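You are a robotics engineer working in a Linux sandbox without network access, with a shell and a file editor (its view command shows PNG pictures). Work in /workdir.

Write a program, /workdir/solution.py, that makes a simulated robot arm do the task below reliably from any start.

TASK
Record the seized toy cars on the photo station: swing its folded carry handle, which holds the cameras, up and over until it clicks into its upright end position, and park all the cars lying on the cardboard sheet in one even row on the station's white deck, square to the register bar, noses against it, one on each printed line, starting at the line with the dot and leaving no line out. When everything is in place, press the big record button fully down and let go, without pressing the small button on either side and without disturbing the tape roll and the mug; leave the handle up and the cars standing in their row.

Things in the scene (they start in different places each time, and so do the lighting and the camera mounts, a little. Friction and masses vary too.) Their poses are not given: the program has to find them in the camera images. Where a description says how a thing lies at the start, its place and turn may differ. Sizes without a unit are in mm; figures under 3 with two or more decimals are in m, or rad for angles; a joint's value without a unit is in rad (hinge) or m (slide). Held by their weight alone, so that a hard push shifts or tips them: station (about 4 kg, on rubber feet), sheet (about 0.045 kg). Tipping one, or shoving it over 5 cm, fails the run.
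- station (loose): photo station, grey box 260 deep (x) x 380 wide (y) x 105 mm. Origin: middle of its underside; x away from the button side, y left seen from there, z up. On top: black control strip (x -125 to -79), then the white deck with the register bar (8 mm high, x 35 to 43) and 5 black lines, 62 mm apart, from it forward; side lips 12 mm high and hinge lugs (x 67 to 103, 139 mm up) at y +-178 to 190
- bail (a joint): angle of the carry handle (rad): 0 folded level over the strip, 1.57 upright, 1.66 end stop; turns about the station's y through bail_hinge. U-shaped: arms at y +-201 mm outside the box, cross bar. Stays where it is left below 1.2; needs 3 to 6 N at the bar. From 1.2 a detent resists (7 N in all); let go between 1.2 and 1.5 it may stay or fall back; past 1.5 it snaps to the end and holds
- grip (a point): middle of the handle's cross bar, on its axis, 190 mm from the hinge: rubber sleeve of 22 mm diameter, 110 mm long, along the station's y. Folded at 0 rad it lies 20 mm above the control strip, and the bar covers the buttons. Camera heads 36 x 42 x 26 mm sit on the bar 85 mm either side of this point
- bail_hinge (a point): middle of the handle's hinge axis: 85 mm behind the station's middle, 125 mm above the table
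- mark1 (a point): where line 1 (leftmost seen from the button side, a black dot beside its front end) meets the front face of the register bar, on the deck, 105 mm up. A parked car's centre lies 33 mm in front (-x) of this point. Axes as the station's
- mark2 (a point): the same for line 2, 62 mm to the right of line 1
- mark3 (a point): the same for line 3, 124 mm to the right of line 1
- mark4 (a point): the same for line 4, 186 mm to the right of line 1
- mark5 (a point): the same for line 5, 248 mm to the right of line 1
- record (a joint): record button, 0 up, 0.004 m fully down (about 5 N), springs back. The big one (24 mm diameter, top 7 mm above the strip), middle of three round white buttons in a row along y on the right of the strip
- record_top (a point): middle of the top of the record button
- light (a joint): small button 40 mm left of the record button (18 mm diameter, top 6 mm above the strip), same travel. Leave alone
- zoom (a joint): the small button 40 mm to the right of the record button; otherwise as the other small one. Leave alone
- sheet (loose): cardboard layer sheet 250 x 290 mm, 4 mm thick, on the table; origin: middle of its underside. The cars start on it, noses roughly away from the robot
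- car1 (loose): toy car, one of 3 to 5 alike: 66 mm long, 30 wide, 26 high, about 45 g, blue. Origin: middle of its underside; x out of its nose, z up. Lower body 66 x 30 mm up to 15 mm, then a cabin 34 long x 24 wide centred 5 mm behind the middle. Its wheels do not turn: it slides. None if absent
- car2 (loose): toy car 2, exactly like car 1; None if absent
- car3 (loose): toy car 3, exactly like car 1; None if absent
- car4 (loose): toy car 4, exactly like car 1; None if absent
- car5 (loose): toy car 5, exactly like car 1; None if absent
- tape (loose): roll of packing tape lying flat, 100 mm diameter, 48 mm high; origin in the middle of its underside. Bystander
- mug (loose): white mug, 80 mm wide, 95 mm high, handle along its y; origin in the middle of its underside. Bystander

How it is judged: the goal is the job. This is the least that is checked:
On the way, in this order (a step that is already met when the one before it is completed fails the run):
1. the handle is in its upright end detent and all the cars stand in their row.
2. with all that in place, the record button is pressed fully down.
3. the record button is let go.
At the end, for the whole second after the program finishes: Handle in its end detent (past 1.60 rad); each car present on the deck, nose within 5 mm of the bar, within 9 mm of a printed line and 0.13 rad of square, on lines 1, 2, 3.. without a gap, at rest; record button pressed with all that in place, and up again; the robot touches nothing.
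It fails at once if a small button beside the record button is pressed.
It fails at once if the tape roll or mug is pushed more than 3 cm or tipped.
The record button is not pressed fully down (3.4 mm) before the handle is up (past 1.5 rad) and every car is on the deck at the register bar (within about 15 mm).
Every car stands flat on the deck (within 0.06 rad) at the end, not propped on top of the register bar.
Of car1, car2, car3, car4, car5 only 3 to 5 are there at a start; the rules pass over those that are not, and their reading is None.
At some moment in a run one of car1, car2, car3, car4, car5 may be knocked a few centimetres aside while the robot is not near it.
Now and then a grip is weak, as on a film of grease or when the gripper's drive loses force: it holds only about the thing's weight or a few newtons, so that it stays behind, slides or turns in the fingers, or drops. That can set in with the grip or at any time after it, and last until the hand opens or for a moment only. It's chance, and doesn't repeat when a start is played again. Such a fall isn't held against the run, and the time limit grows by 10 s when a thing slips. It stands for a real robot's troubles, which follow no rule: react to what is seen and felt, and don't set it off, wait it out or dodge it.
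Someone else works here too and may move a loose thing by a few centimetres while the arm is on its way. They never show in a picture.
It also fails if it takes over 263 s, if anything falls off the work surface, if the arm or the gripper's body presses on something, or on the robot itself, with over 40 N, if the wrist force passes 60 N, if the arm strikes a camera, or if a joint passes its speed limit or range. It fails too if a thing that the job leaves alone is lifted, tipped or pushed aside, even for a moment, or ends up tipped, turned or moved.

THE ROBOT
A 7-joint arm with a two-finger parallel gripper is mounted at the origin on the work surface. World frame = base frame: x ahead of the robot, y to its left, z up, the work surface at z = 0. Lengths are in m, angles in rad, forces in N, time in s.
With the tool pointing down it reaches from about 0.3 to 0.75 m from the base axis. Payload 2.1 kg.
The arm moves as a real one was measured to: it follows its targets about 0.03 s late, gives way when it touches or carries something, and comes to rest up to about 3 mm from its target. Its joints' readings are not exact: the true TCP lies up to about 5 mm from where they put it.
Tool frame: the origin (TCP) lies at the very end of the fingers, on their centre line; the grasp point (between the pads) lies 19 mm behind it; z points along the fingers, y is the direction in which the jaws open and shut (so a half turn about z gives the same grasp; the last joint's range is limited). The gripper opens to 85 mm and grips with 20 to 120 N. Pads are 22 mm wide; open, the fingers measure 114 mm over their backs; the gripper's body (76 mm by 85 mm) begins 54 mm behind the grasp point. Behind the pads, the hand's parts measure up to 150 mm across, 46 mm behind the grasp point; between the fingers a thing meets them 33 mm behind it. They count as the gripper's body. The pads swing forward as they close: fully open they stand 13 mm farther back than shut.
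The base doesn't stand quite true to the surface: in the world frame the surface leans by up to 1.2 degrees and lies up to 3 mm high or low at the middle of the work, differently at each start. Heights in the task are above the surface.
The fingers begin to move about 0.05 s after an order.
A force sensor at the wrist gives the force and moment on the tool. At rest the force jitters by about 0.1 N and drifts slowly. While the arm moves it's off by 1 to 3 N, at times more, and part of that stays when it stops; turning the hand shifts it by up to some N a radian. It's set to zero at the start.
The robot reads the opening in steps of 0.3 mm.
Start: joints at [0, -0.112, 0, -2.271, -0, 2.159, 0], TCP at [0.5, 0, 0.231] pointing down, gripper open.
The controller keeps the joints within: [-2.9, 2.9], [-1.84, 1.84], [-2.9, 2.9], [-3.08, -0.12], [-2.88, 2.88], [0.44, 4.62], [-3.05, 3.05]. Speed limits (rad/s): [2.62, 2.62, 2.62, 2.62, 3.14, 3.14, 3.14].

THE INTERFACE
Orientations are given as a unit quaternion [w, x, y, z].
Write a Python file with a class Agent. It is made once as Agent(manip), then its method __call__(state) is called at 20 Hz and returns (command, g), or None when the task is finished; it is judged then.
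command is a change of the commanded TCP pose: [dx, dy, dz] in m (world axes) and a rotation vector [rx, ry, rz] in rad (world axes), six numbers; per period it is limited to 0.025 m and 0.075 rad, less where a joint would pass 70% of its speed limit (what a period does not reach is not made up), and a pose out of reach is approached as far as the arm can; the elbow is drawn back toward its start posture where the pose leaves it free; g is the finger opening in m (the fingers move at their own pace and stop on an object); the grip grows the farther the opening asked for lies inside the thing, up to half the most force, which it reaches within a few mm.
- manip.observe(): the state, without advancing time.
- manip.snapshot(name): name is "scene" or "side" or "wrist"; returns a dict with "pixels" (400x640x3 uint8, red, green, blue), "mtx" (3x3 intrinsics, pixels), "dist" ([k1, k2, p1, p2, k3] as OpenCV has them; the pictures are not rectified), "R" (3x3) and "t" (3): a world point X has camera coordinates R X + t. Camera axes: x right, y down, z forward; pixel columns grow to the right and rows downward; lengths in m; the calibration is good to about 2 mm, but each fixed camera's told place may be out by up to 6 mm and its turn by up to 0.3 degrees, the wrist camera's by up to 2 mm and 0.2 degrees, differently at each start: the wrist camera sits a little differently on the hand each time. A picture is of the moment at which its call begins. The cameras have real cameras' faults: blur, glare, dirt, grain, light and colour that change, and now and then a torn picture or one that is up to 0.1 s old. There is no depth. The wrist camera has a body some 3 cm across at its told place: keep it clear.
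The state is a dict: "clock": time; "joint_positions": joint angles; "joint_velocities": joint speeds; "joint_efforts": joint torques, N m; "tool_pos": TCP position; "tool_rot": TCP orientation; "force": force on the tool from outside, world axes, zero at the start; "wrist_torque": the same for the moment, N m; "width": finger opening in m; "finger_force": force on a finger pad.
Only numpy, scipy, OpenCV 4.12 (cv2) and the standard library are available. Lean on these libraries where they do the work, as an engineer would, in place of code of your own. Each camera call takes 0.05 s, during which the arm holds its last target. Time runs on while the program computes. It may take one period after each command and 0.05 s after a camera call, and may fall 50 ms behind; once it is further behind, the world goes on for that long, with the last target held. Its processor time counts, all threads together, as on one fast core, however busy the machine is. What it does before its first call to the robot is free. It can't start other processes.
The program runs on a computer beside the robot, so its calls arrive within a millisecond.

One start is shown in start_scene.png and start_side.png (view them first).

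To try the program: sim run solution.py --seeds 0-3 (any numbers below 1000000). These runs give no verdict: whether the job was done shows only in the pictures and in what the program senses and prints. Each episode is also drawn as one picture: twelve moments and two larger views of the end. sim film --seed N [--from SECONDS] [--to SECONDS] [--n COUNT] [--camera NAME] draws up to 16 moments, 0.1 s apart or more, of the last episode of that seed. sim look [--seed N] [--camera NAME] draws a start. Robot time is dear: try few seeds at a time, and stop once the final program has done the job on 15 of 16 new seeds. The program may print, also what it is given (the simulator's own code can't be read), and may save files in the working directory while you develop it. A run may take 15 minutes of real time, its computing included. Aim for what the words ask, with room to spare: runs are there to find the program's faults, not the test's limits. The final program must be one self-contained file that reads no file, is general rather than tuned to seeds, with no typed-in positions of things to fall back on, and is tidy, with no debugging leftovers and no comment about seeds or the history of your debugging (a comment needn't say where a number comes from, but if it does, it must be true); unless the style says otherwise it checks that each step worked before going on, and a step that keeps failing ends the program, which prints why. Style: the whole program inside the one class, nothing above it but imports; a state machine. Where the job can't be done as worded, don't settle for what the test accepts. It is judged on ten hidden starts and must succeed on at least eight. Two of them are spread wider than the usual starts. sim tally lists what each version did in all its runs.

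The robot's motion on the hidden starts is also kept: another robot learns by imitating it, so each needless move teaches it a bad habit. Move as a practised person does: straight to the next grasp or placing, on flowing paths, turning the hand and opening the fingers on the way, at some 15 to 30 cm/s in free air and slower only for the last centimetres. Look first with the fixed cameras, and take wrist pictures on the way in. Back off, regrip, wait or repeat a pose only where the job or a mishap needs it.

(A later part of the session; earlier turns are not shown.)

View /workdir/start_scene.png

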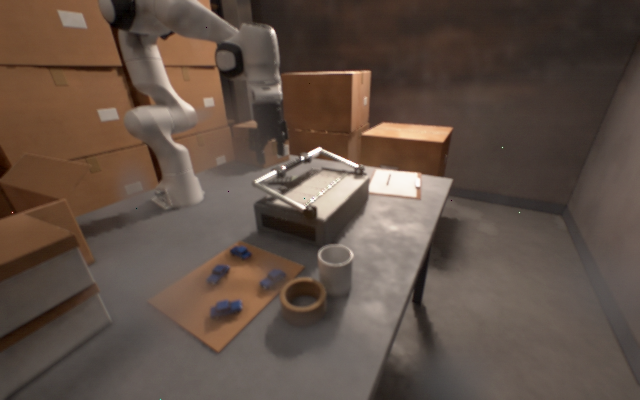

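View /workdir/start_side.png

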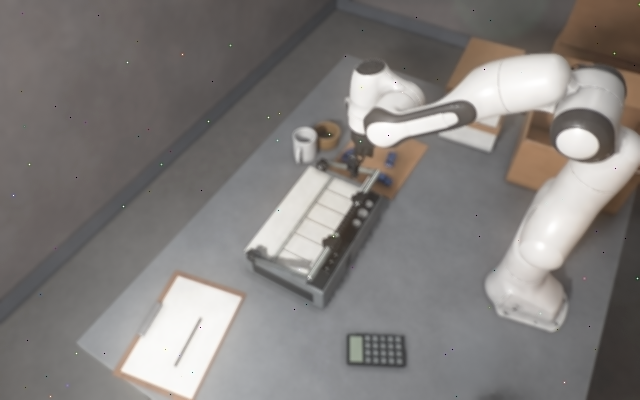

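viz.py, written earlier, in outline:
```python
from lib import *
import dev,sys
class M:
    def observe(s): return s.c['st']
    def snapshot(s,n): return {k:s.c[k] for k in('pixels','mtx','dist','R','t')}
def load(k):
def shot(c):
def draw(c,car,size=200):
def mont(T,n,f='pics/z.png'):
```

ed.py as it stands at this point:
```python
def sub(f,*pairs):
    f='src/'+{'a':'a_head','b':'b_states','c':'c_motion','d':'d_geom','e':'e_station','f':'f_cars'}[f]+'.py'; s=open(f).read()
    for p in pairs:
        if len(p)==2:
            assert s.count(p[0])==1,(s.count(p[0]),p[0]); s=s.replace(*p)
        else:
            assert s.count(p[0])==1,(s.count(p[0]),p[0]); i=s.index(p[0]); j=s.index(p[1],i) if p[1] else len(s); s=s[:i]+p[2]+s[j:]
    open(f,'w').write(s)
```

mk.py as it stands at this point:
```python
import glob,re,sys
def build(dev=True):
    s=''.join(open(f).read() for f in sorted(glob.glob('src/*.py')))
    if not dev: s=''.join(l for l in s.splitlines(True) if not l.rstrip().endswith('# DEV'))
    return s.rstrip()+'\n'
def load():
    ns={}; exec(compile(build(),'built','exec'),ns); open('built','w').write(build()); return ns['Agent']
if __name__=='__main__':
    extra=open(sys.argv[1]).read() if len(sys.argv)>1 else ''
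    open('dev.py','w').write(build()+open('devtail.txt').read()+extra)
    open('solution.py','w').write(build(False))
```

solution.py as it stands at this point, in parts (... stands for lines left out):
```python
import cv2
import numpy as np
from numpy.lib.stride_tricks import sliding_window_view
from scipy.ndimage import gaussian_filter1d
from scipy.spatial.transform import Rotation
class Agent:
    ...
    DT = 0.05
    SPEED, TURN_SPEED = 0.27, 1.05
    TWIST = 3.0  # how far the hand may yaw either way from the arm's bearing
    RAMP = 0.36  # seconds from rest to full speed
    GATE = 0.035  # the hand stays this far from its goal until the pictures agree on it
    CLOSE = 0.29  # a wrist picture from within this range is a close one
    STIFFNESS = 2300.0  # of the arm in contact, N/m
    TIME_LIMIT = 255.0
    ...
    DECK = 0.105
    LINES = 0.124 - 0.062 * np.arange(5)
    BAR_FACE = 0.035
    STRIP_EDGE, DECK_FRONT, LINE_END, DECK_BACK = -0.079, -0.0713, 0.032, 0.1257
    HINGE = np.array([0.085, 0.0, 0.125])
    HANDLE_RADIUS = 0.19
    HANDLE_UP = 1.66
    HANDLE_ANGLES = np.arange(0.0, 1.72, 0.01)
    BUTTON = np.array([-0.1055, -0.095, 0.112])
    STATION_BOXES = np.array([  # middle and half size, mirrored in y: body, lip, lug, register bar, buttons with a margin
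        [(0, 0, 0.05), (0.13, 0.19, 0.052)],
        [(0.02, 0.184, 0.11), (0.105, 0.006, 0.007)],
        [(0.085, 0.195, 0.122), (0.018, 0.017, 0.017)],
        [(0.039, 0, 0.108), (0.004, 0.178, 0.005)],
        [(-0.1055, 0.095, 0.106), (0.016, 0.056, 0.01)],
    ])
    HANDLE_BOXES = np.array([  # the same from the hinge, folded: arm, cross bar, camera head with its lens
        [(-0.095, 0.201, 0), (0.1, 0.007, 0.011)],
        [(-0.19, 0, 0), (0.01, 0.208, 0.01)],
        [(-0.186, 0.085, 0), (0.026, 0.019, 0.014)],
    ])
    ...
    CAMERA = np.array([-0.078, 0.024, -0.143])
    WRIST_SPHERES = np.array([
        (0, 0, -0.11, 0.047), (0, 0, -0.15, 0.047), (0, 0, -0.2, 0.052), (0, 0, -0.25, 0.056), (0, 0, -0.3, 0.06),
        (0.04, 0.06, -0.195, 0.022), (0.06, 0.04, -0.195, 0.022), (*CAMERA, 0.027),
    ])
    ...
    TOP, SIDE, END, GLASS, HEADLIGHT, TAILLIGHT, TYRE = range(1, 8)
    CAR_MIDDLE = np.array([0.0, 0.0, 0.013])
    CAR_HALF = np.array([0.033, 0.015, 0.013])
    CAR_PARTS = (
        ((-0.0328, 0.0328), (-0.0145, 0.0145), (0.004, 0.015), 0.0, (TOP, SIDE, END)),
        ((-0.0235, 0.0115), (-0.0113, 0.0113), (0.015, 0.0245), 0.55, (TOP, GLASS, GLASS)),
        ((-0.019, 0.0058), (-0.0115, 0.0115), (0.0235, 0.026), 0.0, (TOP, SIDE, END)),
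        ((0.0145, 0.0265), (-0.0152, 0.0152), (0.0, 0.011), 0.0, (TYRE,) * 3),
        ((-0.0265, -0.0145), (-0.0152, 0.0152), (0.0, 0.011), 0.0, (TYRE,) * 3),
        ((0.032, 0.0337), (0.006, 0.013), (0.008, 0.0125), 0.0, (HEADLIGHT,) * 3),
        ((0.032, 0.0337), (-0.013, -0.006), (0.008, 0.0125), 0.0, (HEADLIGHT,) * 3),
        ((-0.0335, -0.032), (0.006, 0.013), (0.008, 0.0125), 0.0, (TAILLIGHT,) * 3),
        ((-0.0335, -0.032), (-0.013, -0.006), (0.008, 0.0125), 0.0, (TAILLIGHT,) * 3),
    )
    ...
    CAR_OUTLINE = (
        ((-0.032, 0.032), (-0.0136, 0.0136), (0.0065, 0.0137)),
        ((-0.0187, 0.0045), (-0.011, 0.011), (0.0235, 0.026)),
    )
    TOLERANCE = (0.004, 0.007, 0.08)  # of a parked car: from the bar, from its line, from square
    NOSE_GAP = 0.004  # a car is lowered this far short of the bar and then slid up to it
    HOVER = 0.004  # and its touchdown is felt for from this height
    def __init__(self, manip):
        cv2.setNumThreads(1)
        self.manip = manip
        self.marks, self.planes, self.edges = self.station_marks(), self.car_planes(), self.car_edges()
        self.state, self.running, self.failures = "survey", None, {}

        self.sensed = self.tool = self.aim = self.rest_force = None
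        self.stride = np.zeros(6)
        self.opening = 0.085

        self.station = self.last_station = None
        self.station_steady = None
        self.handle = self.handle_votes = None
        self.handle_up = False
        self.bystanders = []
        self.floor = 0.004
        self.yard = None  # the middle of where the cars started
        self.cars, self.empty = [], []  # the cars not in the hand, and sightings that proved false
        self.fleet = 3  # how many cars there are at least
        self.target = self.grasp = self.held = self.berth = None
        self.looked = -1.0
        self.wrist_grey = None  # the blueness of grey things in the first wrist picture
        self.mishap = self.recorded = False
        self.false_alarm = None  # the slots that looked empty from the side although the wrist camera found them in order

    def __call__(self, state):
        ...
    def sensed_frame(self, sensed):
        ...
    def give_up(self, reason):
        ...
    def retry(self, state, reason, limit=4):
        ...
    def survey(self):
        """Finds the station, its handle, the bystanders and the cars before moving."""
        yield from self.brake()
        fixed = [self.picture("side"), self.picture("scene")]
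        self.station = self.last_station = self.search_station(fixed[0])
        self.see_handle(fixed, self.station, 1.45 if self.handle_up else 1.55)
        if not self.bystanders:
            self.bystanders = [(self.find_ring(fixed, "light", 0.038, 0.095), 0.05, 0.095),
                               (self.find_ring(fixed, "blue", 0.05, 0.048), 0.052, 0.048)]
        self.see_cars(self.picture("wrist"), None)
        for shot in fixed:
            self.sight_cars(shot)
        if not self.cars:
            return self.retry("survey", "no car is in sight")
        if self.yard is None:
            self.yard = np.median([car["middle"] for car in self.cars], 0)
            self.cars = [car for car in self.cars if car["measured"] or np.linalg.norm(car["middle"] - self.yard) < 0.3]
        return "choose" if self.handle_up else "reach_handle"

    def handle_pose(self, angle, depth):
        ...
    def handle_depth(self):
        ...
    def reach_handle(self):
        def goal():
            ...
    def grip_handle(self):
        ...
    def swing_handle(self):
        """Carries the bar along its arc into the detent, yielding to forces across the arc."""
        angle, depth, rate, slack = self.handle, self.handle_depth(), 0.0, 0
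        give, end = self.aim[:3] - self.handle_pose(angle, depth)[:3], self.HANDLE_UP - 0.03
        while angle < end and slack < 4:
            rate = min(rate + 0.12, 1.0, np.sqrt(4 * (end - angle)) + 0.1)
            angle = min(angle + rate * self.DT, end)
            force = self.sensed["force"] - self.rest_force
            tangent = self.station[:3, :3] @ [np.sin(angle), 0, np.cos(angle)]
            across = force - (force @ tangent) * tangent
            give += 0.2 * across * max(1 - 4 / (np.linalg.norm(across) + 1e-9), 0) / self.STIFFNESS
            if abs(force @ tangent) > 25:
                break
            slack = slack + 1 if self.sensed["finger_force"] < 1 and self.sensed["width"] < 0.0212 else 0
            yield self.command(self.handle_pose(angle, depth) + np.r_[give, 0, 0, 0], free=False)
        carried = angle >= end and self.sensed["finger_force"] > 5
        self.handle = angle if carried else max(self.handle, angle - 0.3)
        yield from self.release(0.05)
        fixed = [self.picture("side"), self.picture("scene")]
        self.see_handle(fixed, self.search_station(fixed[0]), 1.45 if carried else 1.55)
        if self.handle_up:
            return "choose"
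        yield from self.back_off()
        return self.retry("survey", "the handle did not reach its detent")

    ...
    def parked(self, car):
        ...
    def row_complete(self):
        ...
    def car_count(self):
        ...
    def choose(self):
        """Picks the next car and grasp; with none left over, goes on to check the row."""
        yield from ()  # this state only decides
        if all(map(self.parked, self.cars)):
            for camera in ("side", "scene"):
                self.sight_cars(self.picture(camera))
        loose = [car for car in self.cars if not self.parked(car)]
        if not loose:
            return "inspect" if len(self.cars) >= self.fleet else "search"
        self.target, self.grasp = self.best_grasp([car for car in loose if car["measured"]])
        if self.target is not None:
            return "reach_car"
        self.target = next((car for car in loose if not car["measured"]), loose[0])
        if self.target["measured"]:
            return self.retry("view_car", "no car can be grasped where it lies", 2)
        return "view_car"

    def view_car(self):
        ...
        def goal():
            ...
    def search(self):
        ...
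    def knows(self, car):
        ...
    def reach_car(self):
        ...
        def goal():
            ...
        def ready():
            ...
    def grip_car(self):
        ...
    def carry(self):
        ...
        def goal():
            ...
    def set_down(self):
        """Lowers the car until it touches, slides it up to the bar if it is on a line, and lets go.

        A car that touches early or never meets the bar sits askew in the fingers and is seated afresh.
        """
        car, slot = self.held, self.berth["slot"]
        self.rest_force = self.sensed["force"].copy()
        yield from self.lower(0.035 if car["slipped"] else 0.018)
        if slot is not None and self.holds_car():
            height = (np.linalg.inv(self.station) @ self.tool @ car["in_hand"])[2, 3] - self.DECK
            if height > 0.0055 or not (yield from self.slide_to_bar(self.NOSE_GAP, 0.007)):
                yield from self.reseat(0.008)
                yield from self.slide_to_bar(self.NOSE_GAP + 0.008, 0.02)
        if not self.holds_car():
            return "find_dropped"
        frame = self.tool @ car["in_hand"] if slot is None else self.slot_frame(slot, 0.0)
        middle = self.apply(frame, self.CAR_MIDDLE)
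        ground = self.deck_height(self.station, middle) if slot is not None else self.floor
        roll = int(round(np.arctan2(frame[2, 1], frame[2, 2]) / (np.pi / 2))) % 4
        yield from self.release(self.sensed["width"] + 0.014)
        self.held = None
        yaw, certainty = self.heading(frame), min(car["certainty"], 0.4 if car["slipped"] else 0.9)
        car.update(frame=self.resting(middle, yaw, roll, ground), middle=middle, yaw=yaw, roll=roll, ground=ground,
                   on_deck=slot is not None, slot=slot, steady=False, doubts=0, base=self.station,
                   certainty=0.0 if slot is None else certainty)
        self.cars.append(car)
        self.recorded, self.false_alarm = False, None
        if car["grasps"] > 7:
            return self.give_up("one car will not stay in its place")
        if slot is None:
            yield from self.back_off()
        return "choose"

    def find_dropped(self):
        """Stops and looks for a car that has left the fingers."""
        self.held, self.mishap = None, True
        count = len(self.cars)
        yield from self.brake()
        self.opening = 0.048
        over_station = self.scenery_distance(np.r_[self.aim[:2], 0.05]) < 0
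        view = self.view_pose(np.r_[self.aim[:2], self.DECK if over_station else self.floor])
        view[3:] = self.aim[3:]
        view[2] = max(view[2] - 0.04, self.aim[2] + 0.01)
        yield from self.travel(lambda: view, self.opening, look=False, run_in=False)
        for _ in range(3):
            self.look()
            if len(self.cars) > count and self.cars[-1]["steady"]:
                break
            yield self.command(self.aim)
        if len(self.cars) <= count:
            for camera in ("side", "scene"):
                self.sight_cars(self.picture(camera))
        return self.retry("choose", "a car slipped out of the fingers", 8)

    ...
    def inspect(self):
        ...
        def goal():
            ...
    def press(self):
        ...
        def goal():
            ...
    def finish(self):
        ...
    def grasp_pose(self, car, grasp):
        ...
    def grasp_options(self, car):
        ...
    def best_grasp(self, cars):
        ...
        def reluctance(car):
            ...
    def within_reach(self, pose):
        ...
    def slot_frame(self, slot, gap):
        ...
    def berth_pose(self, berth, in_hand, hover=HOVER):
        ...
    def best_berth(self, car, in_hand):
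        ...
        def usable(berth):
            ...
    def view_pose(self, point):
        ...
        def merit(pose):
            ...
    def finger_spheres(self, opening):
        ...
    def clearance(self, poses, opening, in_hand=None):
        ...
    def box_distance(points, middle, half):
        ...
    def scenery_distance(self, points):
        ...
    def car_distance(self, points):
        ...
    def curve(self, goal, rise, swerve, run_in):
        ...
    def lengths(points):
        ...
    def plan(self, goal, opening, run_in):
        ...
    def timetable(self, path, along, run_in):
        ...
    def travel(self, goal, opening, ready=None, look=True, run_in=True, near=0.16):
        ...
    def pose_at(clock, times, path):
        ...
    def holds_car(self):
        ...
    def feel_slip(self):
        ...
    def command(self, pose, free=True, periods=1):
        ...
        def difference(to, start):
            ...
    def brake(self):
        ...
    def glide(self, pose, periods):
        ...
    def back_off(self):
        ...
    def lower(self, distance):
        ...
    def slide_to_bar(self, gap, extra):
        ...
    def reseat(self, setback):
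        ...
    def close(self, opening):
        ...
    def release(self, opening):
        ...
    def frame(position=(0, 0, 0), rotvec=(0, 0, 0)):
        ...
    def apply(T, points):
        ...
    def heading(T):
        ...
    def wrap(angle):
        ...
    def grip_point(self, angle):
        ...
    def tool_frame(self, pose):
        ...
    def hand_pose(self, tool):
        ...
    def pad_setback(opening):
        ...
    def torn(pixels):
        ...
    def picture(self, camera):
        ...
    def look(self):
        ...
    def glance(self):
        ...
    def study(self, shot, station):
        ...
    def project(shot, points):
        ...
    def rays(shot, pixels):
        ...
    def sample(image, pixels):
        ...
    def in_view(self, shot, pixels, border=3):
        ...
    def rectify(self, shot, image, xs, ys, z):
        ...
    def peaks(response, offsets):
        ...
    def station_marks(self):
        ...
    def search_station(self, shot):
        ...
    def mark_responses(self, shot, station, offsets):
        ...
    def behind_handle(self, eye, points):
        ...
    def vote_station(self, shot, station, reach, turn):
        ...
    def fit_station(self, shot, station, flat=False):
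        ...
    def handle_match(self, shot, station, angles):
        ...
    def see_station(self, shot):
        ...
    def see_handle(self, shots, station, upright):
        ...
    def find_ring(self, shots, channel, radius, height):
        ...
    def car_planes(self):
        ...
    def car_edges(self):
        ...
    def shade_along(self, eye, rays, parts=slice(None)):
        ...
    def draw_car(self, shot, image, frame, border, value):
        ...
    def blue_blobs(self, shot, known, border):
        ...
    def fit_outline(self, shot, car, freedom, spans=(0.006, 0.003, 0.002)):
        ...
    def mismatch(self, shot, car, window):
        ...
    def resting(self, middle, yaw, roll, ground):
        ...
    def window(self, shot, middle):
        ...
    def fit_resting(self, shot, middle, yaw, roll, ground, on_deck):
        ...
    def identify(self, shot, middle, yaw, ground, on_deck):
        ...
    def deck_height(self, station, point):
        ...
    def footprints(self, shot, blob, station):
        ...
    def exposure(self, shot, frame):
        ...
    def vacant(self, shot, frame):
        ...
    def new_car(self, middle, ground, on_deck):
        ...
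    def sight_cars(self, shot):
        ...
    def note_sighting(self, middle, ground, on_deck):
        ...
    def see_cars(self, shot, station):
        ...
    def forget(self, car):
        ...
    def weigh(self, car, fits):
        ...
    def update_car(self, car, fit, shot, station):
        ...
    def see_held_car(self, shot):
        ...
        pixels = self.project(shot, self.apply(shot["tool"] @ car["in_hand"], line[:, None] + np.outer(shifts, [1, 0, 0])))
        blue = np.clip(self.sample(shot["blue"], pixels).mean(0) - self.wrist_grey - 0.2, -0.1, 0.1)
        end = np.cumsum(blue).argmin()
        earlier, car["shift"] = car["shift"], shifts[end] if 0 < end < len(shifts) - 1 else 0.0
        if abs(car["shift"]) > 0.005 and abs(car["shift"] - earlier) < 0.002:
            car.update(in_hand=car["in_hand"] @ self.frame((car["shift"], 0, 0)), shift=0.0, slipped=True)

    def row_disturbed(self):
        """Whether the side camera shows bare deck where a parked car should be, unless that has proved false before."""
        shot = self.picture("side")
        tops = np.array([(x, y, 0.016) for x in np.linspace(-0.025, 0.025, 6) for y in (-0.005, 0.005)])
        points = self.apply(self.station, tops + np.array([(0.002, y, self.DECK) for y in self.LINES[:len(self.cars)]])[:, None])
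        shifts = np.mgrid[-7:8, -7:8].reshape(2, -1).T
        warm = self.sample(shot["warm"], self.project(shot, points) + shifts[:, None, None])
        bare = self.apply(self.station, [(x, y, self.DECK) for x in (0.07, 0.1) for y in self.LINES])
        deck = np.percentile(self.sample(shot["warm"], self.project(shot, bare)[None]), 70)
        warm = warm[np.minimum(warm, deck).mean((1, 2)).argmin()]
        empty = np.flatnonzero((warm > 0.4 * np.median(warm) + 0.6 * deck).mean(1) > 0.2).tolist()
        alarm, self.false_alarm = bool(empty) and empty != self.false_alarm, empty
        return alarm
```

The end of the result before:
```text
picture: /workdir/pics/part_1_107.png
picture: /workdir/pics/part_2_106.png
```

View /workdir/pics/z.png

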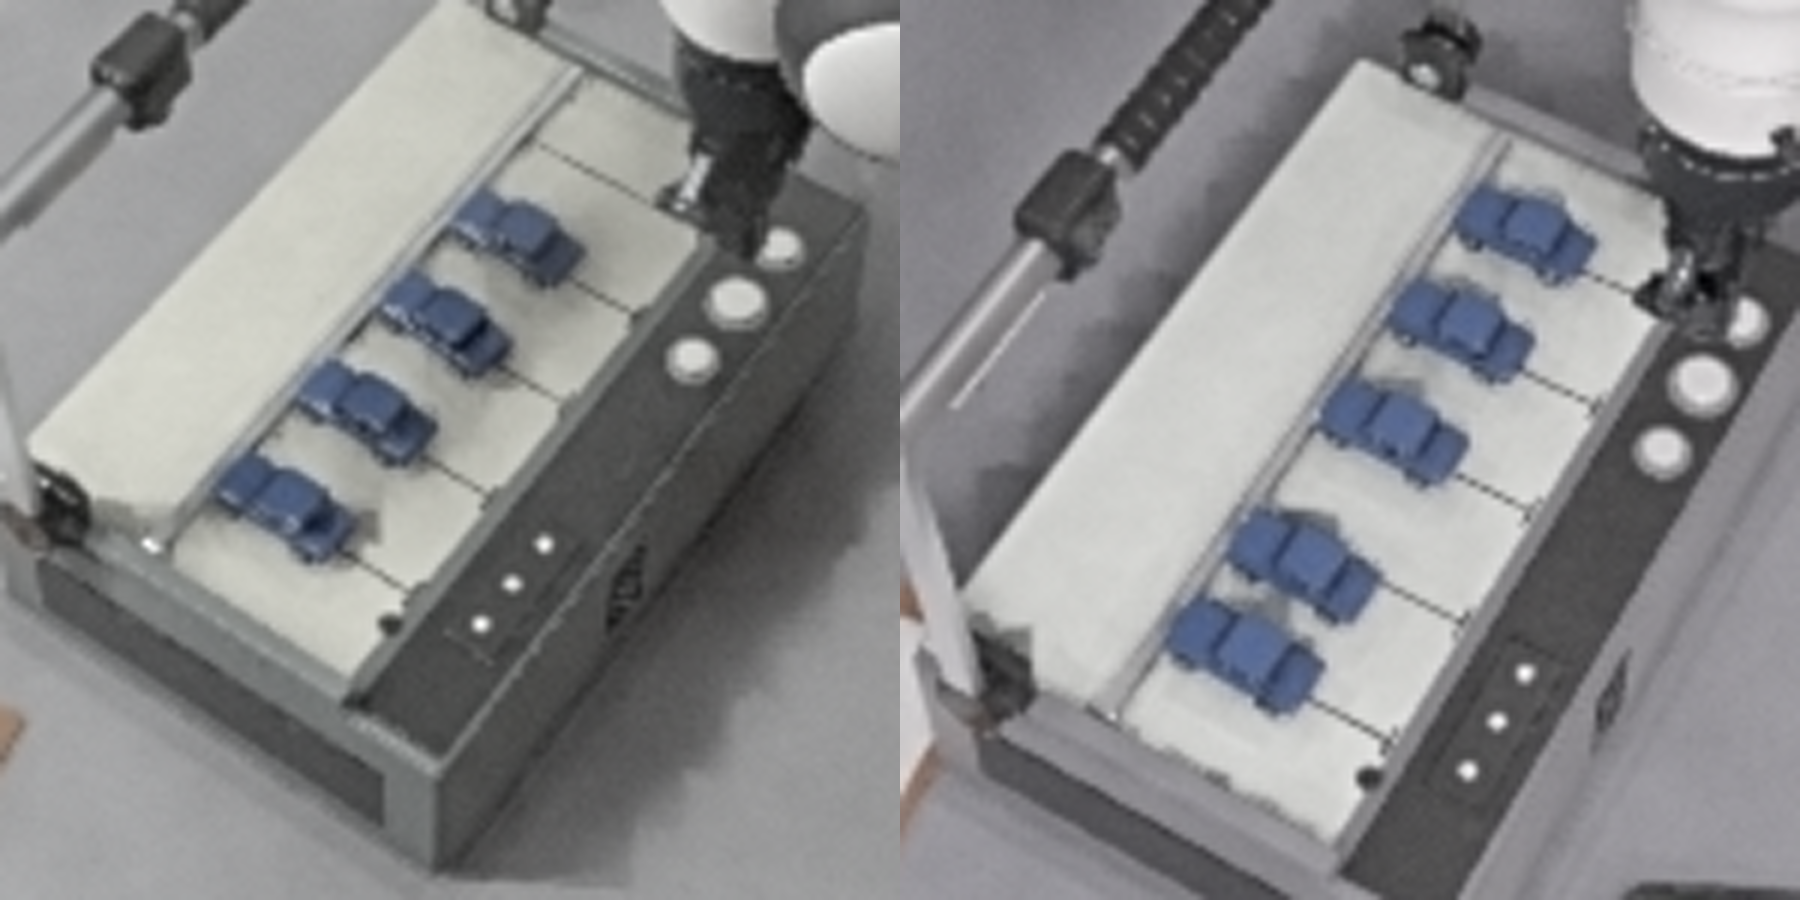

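```bash
cd /workdir && cat > t21.py <<'E'
from viz import *
for k in map(int,sys.argv[1:]):
    log,pics=load(k); S=[c for c in pics if c['name']=='side' and c['state']=='press'][:2]
    W=[c for c in pics if c.get('station') is not None]
    if not S: continue
    cars=sorted(W[-1]['cars'],key=lambda c:c['slot']); st=W[-1]['station']; a.handle=1.66
    ref=np.array([(lambda p:(p[0,3]*1e3-2,(p[1,3]-a.LINES[c['slot']])*1e3,a.heading(p)*100))(np.linalg.inv(c['base'])@c['frame']) for c in cars])
    for c in S:
        s=shot(c); t=time.time(); a.station=st; st2,sure=a.fit_station(s,a.frame((*st[:2,3],0),(0,0,a.heading(st))),flat=True); a.station=st2; E=[];sh=[]
        for car in cars:
            F,share=a.fit_outline(s,a.slot_frame(car['slot'],0),(0.02,0.02,1e-4,1e-5,1e-5,0.5),(0.008,0.004,0.002))
            p=np.linalg.inv(st2)@F; E.append((p[0,3]*1e3-2,(p[1,3]-a.LINES[car['slot']])*1e3,a.heading(p)*100)); sh.append(round(share,2))
        E=np.array(E); print(k,sure,'med',np.median(E-ref,0).round(1),'dev',np.round((E-ref)-np.median(E-ref,0),1).T.tolist(),sh,round(time.time()-t,3))
E
python3 t21.py 6 7 8 9 10 11 12 13 14 15 17 20
```

```text
6 True med [-5.1 11.4 -3.4] dev [[-1.7, -0.4, 0.0, 1.5, 3.1], [-2.8, -0.4, 0.0, 1.8, 2.6], [1.9, -3.4, 0.0, 1.4, -2.1]] [np.float64(1.0), np.float64(1.0), np.float64(1.0), np.float64(1.0), np.float64(1.0)] 0.042
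6 True med [-2.1 10.8 -3.7] dev [[-2.3, -0.6, 0.0, 1.4, 2.8], [-2.7, -0.7, 0.0, 1.8, 2.2], [5.8, -3.4, -0.2, 1.6, 0.0]] [np.float64(1.0), np.float64(1.0), np.float64(1.0), np.float64(1.0), np.float64(1.0)] 0.036
7 True med [-1.1 -1.6 -5.5] dev [[-0.2, 5.3, 1.1, 0.0, -3.9], [-3.2, -0.3, 0.0, 0.4, 0.9], [5.9, -6.8, -2.3, 0.0, 1.4]] [np.float64(1.0), np.float64(1.0), np.float64(1.0), np.float64(1.0), np.float64(0.9)] 0.045
7 True med [-0.7 -1.7 -5.4] dev [[-0.8, 4.5, 0.7, 0.0, -4.3], [-3.0, -0.5, 0.0, 0.7, 1.2], [6.5, -7.4, -3.4, 2.3, 0.0]] [np.float64(1.0), np.float64(1.0), np.float64(1.0), np.float64(1.0), np.float64(0.95)] 0.078
8 True med [-0.9 -1.2 -8. ] dev [[-1.9, 0.0, 7.7], [-2.2, 0.0, 1.9], [0.0, 2.5, -1.0]] [np.float64(1.0), np.float64(1.0), np.float64(1.0)] 0.049
8 True med [-1.6 -0.6 -6.7] dev [[-2.3, 0.0, 7.7], [-2.6, 0.0, 2.3], [0.0, 3.2, -2.1]] [np.float64(1.0), np.float64(1.0), np.float64(0.95)] 0.032
9 True med [-0.9 -1.4 -7.6] dev [[-0.3, 14.4, -0.4, 0.3], [0.3, 0.4, -1.3, -0.3], [4.1, -36.2, -2.4, 2.4]] [np.float64(1.0), np.float64(1.0), np.float64(1.0), np.float64(1.0)] 0.029
9 True med [ -0.8  -2.3 -11. ] dev [[-0.2, 13.2, -0.7, 0.2], [-0.0, 0.7, -0.8, 0.0], [9.7, -31.4, -1.0, 1.0]] [np.float64(1.0), np.float64(1.0), np.float64(1.0), np.float64(1.0)] 0.029
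10 True med [-1.6 -2.7 -7.5] dev [[-2.4, -0.4, 0.8, 0.4], [-2.9, 0.7, 1.0, -0.7], [3.2, -2.0, -1.4, 1.4]] [np.float64(1.0), np.float64(1.0), np.float64(1.0), np.float64(1.0)] 0.034
10 True med [-1.8 -2.2 -5.6] dev [[-2.6, -0.5, 0.5, 1.3], [-3.3, 0.5, 1.0, -0.5], [1.5, -0.9, 0.1, -0.1]] [np.float64(1.0), np.float64(1.0), np.float64(1.0), np.float64(1.0)] 0.037
11 True med [-3.5 -0.6 -5.4] dev [[-0.7, 0.0, 3.1], [-1.4, 0.5, 0.0], [-1.0, 5.2, 0.0]] [np.float64(0.97), np.float64(0.96), np.float64(1.0)] 0.029
11 True med [-3.3 -0.6 -2.7] dev [[-0.9, 0.0, 3.5], [-1.6, 0.9, 0.0], [-4.6, 1.8, 0.0]] [np.float64(0.97), np.float64(0.96), np.float64(1.0)] 0.023
12 True med [-3.4 -1.5 -6.7] dev [[-3.1, -2.0, 2.0, 3.4], [-2.2, 0.0, 0.6, -0.0], [0.6, -0.6, 2.0, -0.7]] [np.float64(1.0), np.float64(1.0), np.float64(1.0), np.float64(1.0)] 0.03
12 True med [-1.9 -1.6 -7. ] dev [[-2.3, -1.8, 1.8, 3.2], [-2.3, -0.2, 0.4, 0.2], [2.3, -2.7, 4.8, -2.3]] [np.float64(1.0), np.float64(1.0), np.float64(1.0), np.float64(1.0)] 0.032
13 True med [ 0.3 -0.9 -4. ] dev [[-1.1, -1.7, 1.3, 1.1], [-0.3, 0.3, 0.2, -0.2], [-0.7, 0.7, 7.7, -2.1]] [np.float64(1.0), np.float64(1.0), np.float64(1.0), np.float64(1.0)] 0.052
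13 True med [-0.1 -1.5 -2. ] dev [[-0.7, -1.6, 1.5, 0.7], [0.1, -0.1, 0.6, -1.1], [-0.8, 0.8, 5.6, -1.0]] [np.float64(1.0), np.float64(1.0), np.float64(1.0), np.float64(1.0)] 0.037
14 True med [ 0.4 11.4 -2.6] dev [[-1.4, 0.0, -0.8, 0.4, 1.1], [-2.9, -0.9, 0.0, 0.9, 1.7], [-1.0, 0.5, 0.0, 2.2, -3.0]] [np.float64(1.0), np.float64(1.0), np.float64(1.0), np.float64(1.0), np.float64(1.0)] 0.028
14 True med [-3.3 12.3 -3.9] dev [[-3.0, -0.8, 0.0, 1.4, 2.4], [-2.8, -0.6, 0.0, 1.5, 2.2], [3.7, 0.0, -1.3, -2.3, 1.3]] [np.float64(1.0), np.float64(1.0), np.float64(1.0), np.float64(1.0), np.float64(1.0)] 0.033
15 True med [ 0.1  0.1 -6.1] dev [[-0.8, 0.0, 1.9], [-0.2, 0.4, 0.0], [-2.0, 5.7, 0.0]] [np.float64(1.0), np.float64(1.0), np.float64(1.0)] 0.026
15 True med [-0.2  0.2 -5. ] dev [[-0.1, 0.0, 2.2], [-0.1, 0.3, 0.0], [-0.7, 2.6, 0.0]] [np.float64(1.0), np.float64(1.0), np.float64(1.0)] 0.024
17 True med [ 2.9 -2.2 -3.8] dev [[-3.9, 0.8, 0.0], [0.0, -2.3, 1.4], [-1.4, 6.0, 0.0]] [np.float64(1.0), np.float64(1.0), np.float64(1.0)] 0.025
17 True med [ 2.4 -2.5 -2.6] dev [[-3.3, 0.3, 0.0], [0.0, -1.7, 1.1], [-4.7, 5.3, 0.0]] [np.float64(1.0), np.float64(0.96), np.float64(1.0)] 0.024
20 True med [-0.5 -0.2 -6.2] dev [[0.0, -1.7, 2.1, 2.8, -0.4], [-2.4, -0.9, 0.4, 1.0, 0.0], [-4.2, -0.1, 4.1, 0.0, 2.3]] [np.float64(1.0), np.float64(1.0), np.float64(1.0), np.float64(1.0), np.float64(0.95)] 0.044
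20 True med [ 1.   0.8 -4.1] dev [[-4.7, -3.2, 1.1, 2.5, 0.0], [-2.8, -1.2, 0.0, 0.8, 0.3], [-4.5, -1.9, 1.5, 0.0, 3.2]] [np.float64(1.0), np.float64(1.0), np.float64(1.0), np.float64(1.0), np.float64(0.96)] 0.041
```

```bash
cd /workdir && cat > t22.py <<'E'
from viz import *
def moments(s,st,n):
    out=[]
    x,y=np.mgrid[-0.06:0.0551:0.0015,-0.03:0.0301:0.0015]
    for line in a.LINES[:n]:
        px=a.project(s,a.apply(st,np.stack([x,y+line,0*x+a.DECK+.013],-1)))
        b=cv2.blur(a.sample(s['blue'],px),(3,3)); lo,hi=np.percentile(b,(30,90))
        w=np.clip((b-lo)/(hi-lo)*2.5-.75,0,1); w/=w.sum()
        cx,cy=(w*x).sum(),(w*y).sum(); u,v=x-cx,y-cy
        out.append((cx*1e3,cy*1e3,50*np.arctan2(2*(w*u*v).sum(),(w*(u*u-v*v)).sum())))
    return np.array(out)
def outl(s,st,n,start=None):
    F=[a.fit_outline(s,st@a.frame((.002,l,a.DECK)) if start is None else start[i],(0.02,0.02,1e-4,1e-5,1e-5,0.5),(0.008,0.004,0.002))[0] for i,l in enumerate(a.LINES[:n])]
    return F,np.array([(f[0,3]*1e3,f[1,3]*1e3,a.heading(f)*100) for f in F])
T=[]
for k in map(int,sys.argv[1:]):
    log,pics=load(k); S=[c for c in pics if c['name']=='side']; i=[j for j,c in enumerate(S) if c['state']=='press']
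    if not i: continue
    S=S[i[0]-1:i[0]+2]; W=[c for c in pics if c.get('station') is not None]; n=len(W[-1]['cars']); st=W[-1]['station']; a.handle=1.66
    s=[shot(c) for c in S]; a.station=st; st=a.search_station(s[0])
    M=[moments(x,st,n) for x in s]; F,_=outl(s[0],st,n); O=[outl(x,st,n,F)[1] for x in s]
    print(k,'mom',(M[1]-M[0]).round(1).T.tolist(),abs(M[2]-M[1]).max(0).round(1)); print('   out',(O[1]-O[0]).round(1).T.tolist(),abs(O[2]-O[1]).max(0).round(1))
    p=a.project(s[0],a.apply(st,[0,0,.105])).astype(int)
    T+=[cv2.resize(c['pixels'][p[1]-70:p[1]+60,p[0]-65:p[0]+65],None,fx=2.4,fy=2.4,interpolation=cv2.INTER_CUBIC) for c in S[:2]]
mont(T,6)
E
python3 t22.py 6 7 8 9 10 11 12 13 14 15 17 20
```

View /workdir/pics/z.png

View /workdir/pics/part_1_107.png

```text
6 mom [[-0.1, 0.3, 0.3, 0.5, 0.6], [-0.1, 0.1, -0.3, 0.2, 0.0], [1.2, -0.1, -0.9, 2.3, 3.8]] [0.6 0.1 0.7]
   out [[0.1, 0.0, -0.1, 0.5, 0.3], [-0.1, 0.1, -0.8, -0.0, 0.2], [1.1, -0.4, -2.4, 6.0, 1.5]] [1.5 0.9 3.6]
7 mom [[-0.0, -0.1, 0.0, 0.3, 7.2], [-0.1, 0.3, 0.4, 1.0, 1.9], [0.3, 0.4, -0.1, -1.7, 44.0]] [0.6 0.3 2.8]
   out [[0.2, 0.5, 0.6, -0.9, -1.0], [-0.1, 0.8, 1.2, 0.1, -3.0], [-0.3, 0.5, 4.4, -3.8, -14.0]] [0.7 0.2 2. ]
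8 mom [[0.1, 0.2, 9.6], [0.3, 0.5, 2.4], [-0.1, -0.0, 52.3]] [0.2 0.1 0.9]
   out [[0.1, 0.1, -10.9], [0.6, -0.5, 20.1], [1.5, 0.5, 49.0]] [0.4 0.7 1.2]
9 mom [[1.1, -0.3, 0.3, 23.5], [0.6, 0.4, 0.2, 0.6], [-3.5, 1.8, 2.4, -15.4]] [0.6 0.4 3.8]
   out [[0.3, 1.6, 0.0, -1.5], [1.1, 0.6, -1.1, -4.8], [1.2, 6.0, -6.7, -22.8]] [1.  1.2 4.6]
10 mom [[-0.0, 0.3, 0.5, 9.3], [0.2, 0.1, 0.2, 0.0], [1.0, -1.9, -2.0, 18.5]] [0.2 0.2 0.9]
   out [[0.2, 0.6, 0.9, -0.1], [-0.1, 0.2, -0.9, -6.2], [4.5, -1.3, -1.5, -3.3]] [0.7 0.7 2.6]
11 mom [[-0.2, 0.1, 9.4], [0.4, 0.3, 2.5], [1.8, 0.5, 50.3]] [0.2 0.1 0.3]
   out [[0.3, 0.2, -8.4], [1.7, -0.4, 6.2], [11.6, 1.7, 9.5]] [0.3 0.4 2. ]
12 mom [[-0.1, 0.1, 0.1, 13.0], [0.1, 0.1, -0.2, -0.1], [0.6, -1.3, -0.8, 41.0]] [0.3 0.2 1.7]
   out [[-0.3, 0.1, 0.2, 1.5], [0.4, -0.2, -1.4, -6.8], [-0.7, -7.5, 1.4, -21.1]] [0.3 0.1 3. ]
13 mom [[0.1, 0.4, 0.5, 20.2], [0.6, 0.6, -0.1, -1.2], [-1.9, -4.6, -0.1, -14.5]] [1.  0.4 4.7]
   out [[0.2, 1.1, 0.2, -2.9], [0.5, 1.5, 0.5, -5.5], [-0.8, -4.2, 6.6, -29.5]] [0.4 1.5 4.8]
14 mom [[-0.2, 0.6, -0.4, 1.1, 2.4], [0.0, 0.2, 0.1, 0.1, 8.0], [-0.1, 0.5, 3.3, -2.0, 40.0]] [0.6 0.2 1.3]
   out [[1.9, 2.0, 0.7, 2.2, -9.1], [-0.7, -0.8, -0.6, -1.4, 8.4], [-0.4, 3.4, 3.8, 5.1, 10.1]] [2.6 1.5 7.6]
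15 mom [[0.1, 0.6, 17.0], [-0.0, 0.1, 0.6], [-1.3, -1.4, 95.0]] [0.4 0.1 1.2]
   out [[-0.2, 0.3, -0.9], [-0.9, -0.8, -0.6], [-3.5, 0.3, -4.4]] [0.3 0.3 2.8]
17 mom [[0.1, 0.6, 14.4], [0.0, 0.7, 1.0], [0.2, -3.6, 64.6]] [0.4 0.1 0.7]
   out [[0.0, 0.1, -0.8], [1.3, -0.5, -5.2], [-1.0, -3.0, -20.2]] [0.9 0.5 1.9]
20 mom [[0.2, -0.2, 0.0, 0.5, 28.5], [-0.0, 0.2, 0.1, 0.4, -1.1], [-0.1, -0.4, 0.4, -2.0, -5.5]] [0.2 0.2 1.4]
   out [[0.5, -0.9, -0.3, 0.5, -5.8], [-0.4, -0.2, 0.3, 0.5, 8.4], [-1.2, 3.1, 2.7, 2.8, 24.0]] [1.2 0.5 2.3]
```

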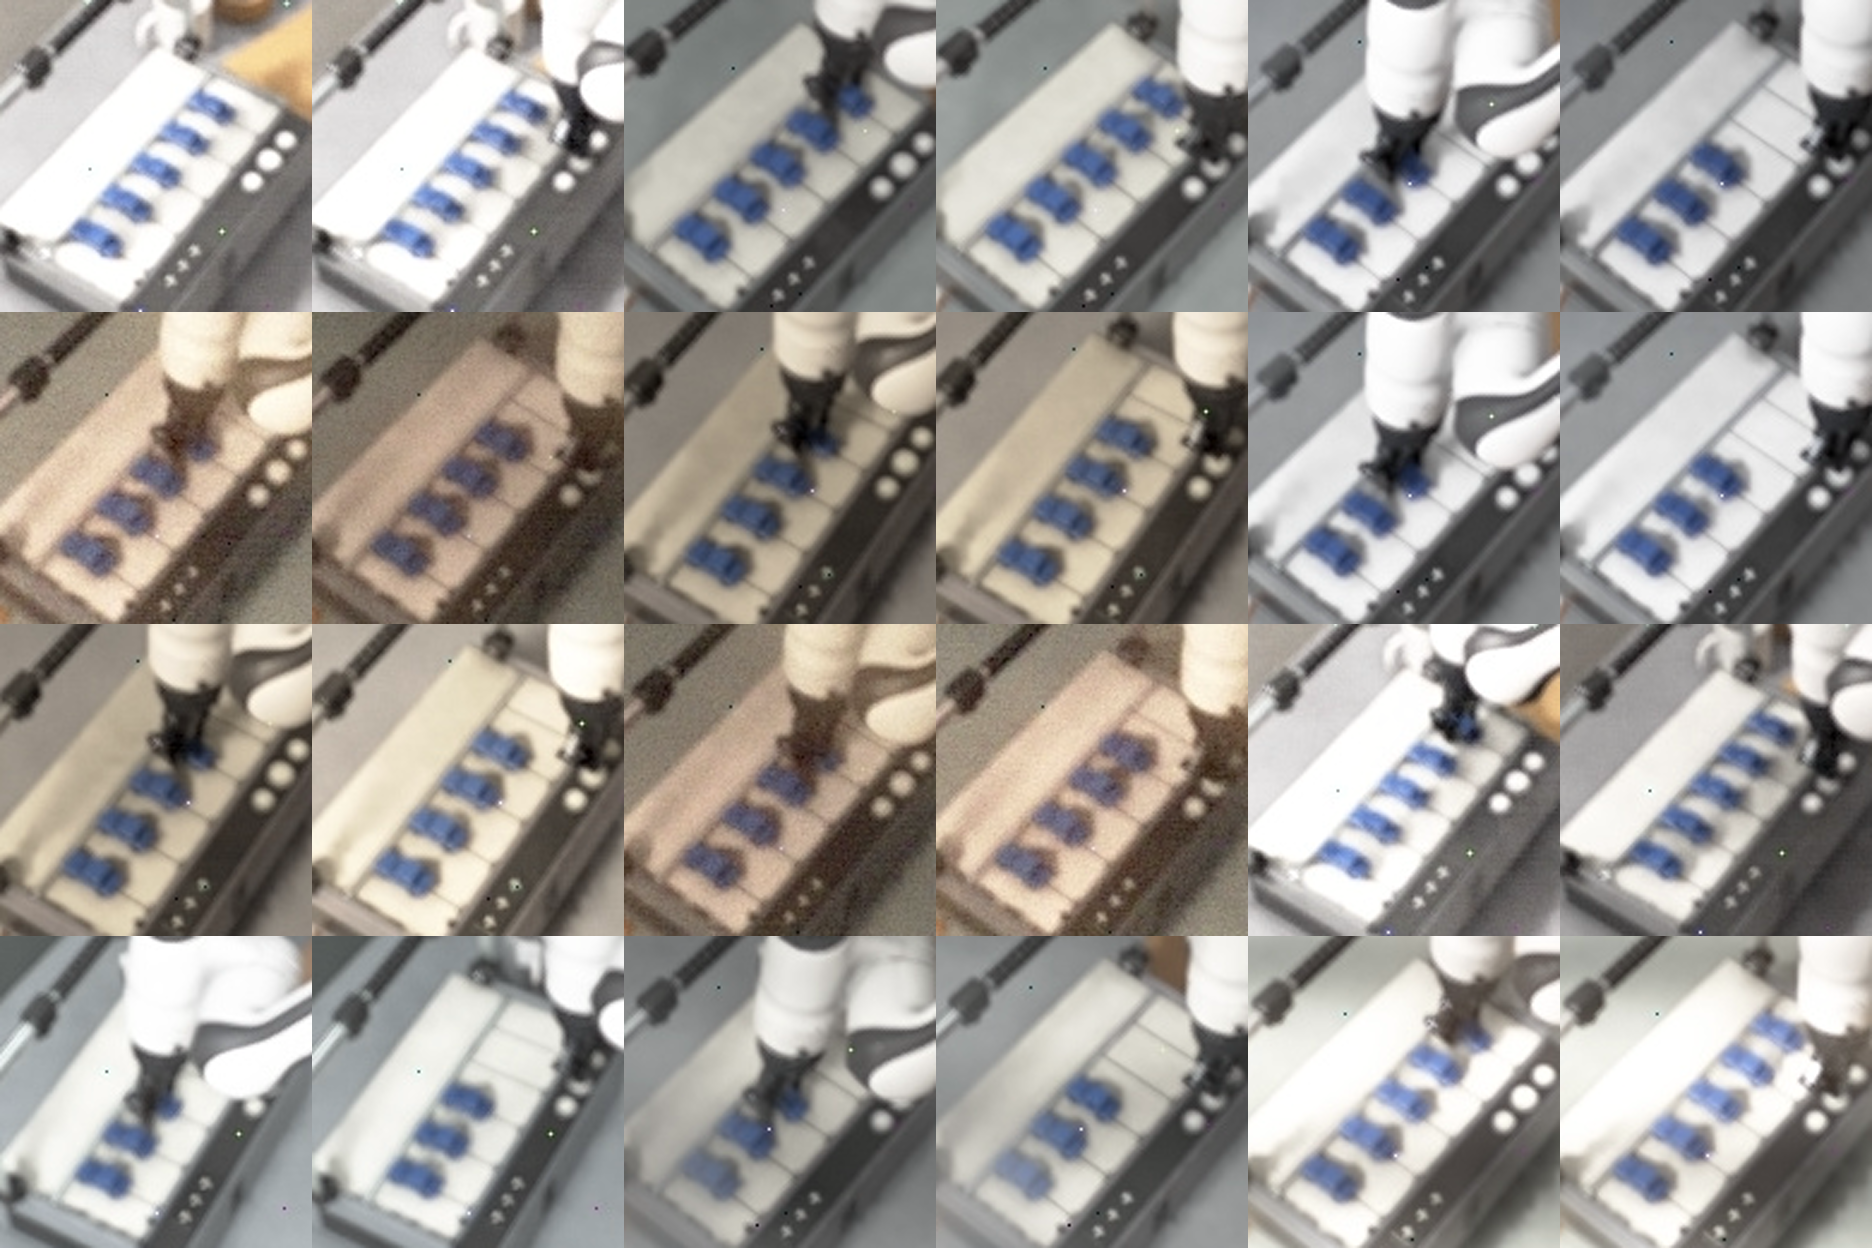

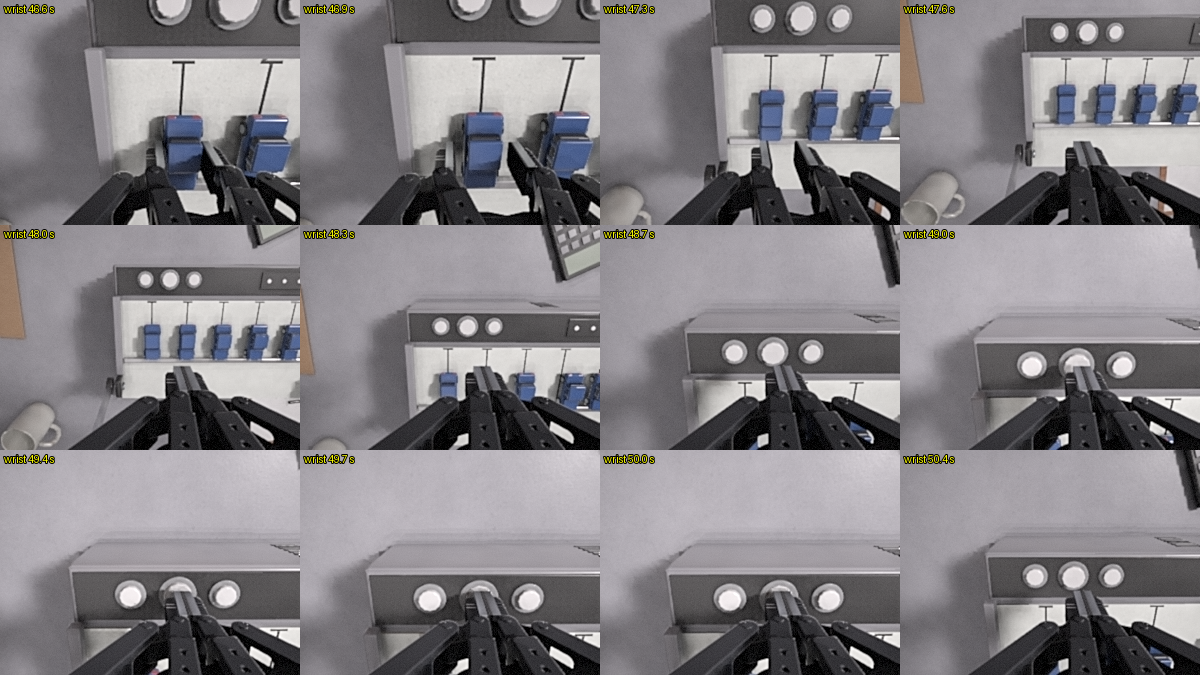

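```bash
cd /workdir && python3 - <<'E'
from ed import sub
sub('f',("    def row_disturbed",None,'''    def row_moments(self, shot, station):
        """For each line in use, the blue patch on it (x, y, turn, length, width); NaN where the hand is in the way."""
        x, y = np.mgrid[-0.06:0.0551:0.0015, -0.03:0.0301:0.0015]
        spheres = np.vstack([self.finger_spheres(self.sensed["width"]), self.WRIST_SPHERES])
        hand = self.apply(shot["tool"], spheres[:, :3]) - shot["eye"]
        moments = np.full((self.car_count(), 5), np.nan)
        for slot, line in enumerate(self.LINES[:len(moments)]):
            points = self.apply(station, np.stack([x, y + line, np.full_like(x, self.DECK + self.CAR_MIDDLE[2])], -1))
            sight = points.mean((0, 1)) - shot["eye"]
            if (np.linalg.norm(np.cross(hand, sight), axis=1) / np.linalg.norm(sight) - spheres[:, 3]).min() > 0.015:
                blue = cv2.blur(self.sample(shot["blue"], self.project(shot, points)), (3, 3))
                deck, car = np.percentile(blue, (30, 90))
                weight = np.clip(2.5 * (blue - deck) / (car - deck + 1e-6) - 0.75, 1e-6, 1).ravel()
                (xx, xy), (_, yy) = np.cov(x.ravel(), y.ravel(), aweights=weight)
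                moments[slot] = (np.average(x.ravel(), weights=weight), np.average(y.ravel(), weights=weight),
                                 0.5 * np.arctan2(2 * xy, xx - yy), np.sqrt(xx), np.sqrt(yy))
        return moments

    def remember_row(self, shot):
        """Keeps how the finished row looks from the side, before the wrist camera checks it."""
        station = self.search_station(shot)
        self.row = (station, self.row_moments(shot, station))

    def row_disturbed(self):
        """Whether the side camera shows a car moved since its last look; one that was hidden then must match the others."""
        station, before = self.row
        now = self.row_moments(self.picture("side"), station)
        self.row = (station, now)
        hidden = np.isnan(before)
        if hidden.all():
            return False
        change = abs(now - np.where(hidden, np.nanmedian(before, 0), before))
        self.note('row', (change * [1e3, 1e3, 100, 1e3, 1e3]).round(1).tolist())  # DEV
        return bool((change > np.where(hidden, (0.006, 0.007, 0.2, 0.004, 0.004), (0.002, 0.003, 0.07, 0.002, 0.002))).any())
'''))
sub('a',('''        self.false_alarm = None  # the slots that looked empty from the side although the wrist camera found them in order
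''','''        self.row = None  # the station's frame and the cars' patches as the side camera last saw them
'''))
sub('b',("        self.recorded, self.false_alarm = False, None\n","        self.recorded = False\n"),
('''            for camera in ("side", "scene"):
                self.sight_cars(self.picture(camera))
        loose =''','''            fixed = [self.picture("side"), self.picture("scene")]
            for shot in fixed:
                self.sight_cars(shot)
            self.remember_row(fixed[0])
        loose ='''))
E
python3 mk.py; cat > t23.py <<'E'
from viz import *
a.note=lambda *x,**k:print('    ',x[1])
for k in map(int,sys.argv[1:]):
    log,pics=load(k); S=[c for c in pics if c['name']=='side']; i=[j for j,c in enumerate(S) if c['state']=='press']
    S=S[i[0]-1:i[0]+2]; W=[c for c in pics if c.get('station') is not None]; a.cars=W[-1]['cars']; a.fleet=3 if k!=16 else 4; a.station=W[-1]['station']; a.handle=1.66
    a.remember_row(shot(S[0]))
    a.manip.c=S[1]; a.sensed=S[1]['st']; print(k,a.row_disturbed())
E
python3 t23.py 3 5 6 7 8 9 10 11 12 13 14 15 16 17 20
```

```text
Traceback (most recent call last):
  File "<stdin>", line 37, in <module>
  File "/workdir/ed.py", line 5, in sub
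    assert s.count(p[0])==1,(s.count(p[0]),p[0]); s=s.replace(*p)
           ^^^^^^^^^^^^^^^^
AssertionError: (0, '        self.false_alarm = None  # the slots that looked empty from the side although the wrist camera found them in order\n')
Traceback (most recent call last):
  File "/workdir/t23.py", line 5, in <module>
    S=S[i[0]-1:i[0]+2]; W=[c for c in pics if c.get('station') is not None]; a.cars=W[-1]['cars']; a.fleet=3 if k!=16 else 4; a.station=W[-1]['station']; a.handle=1.66
        ~^^^
IndexError: list index out of range
```

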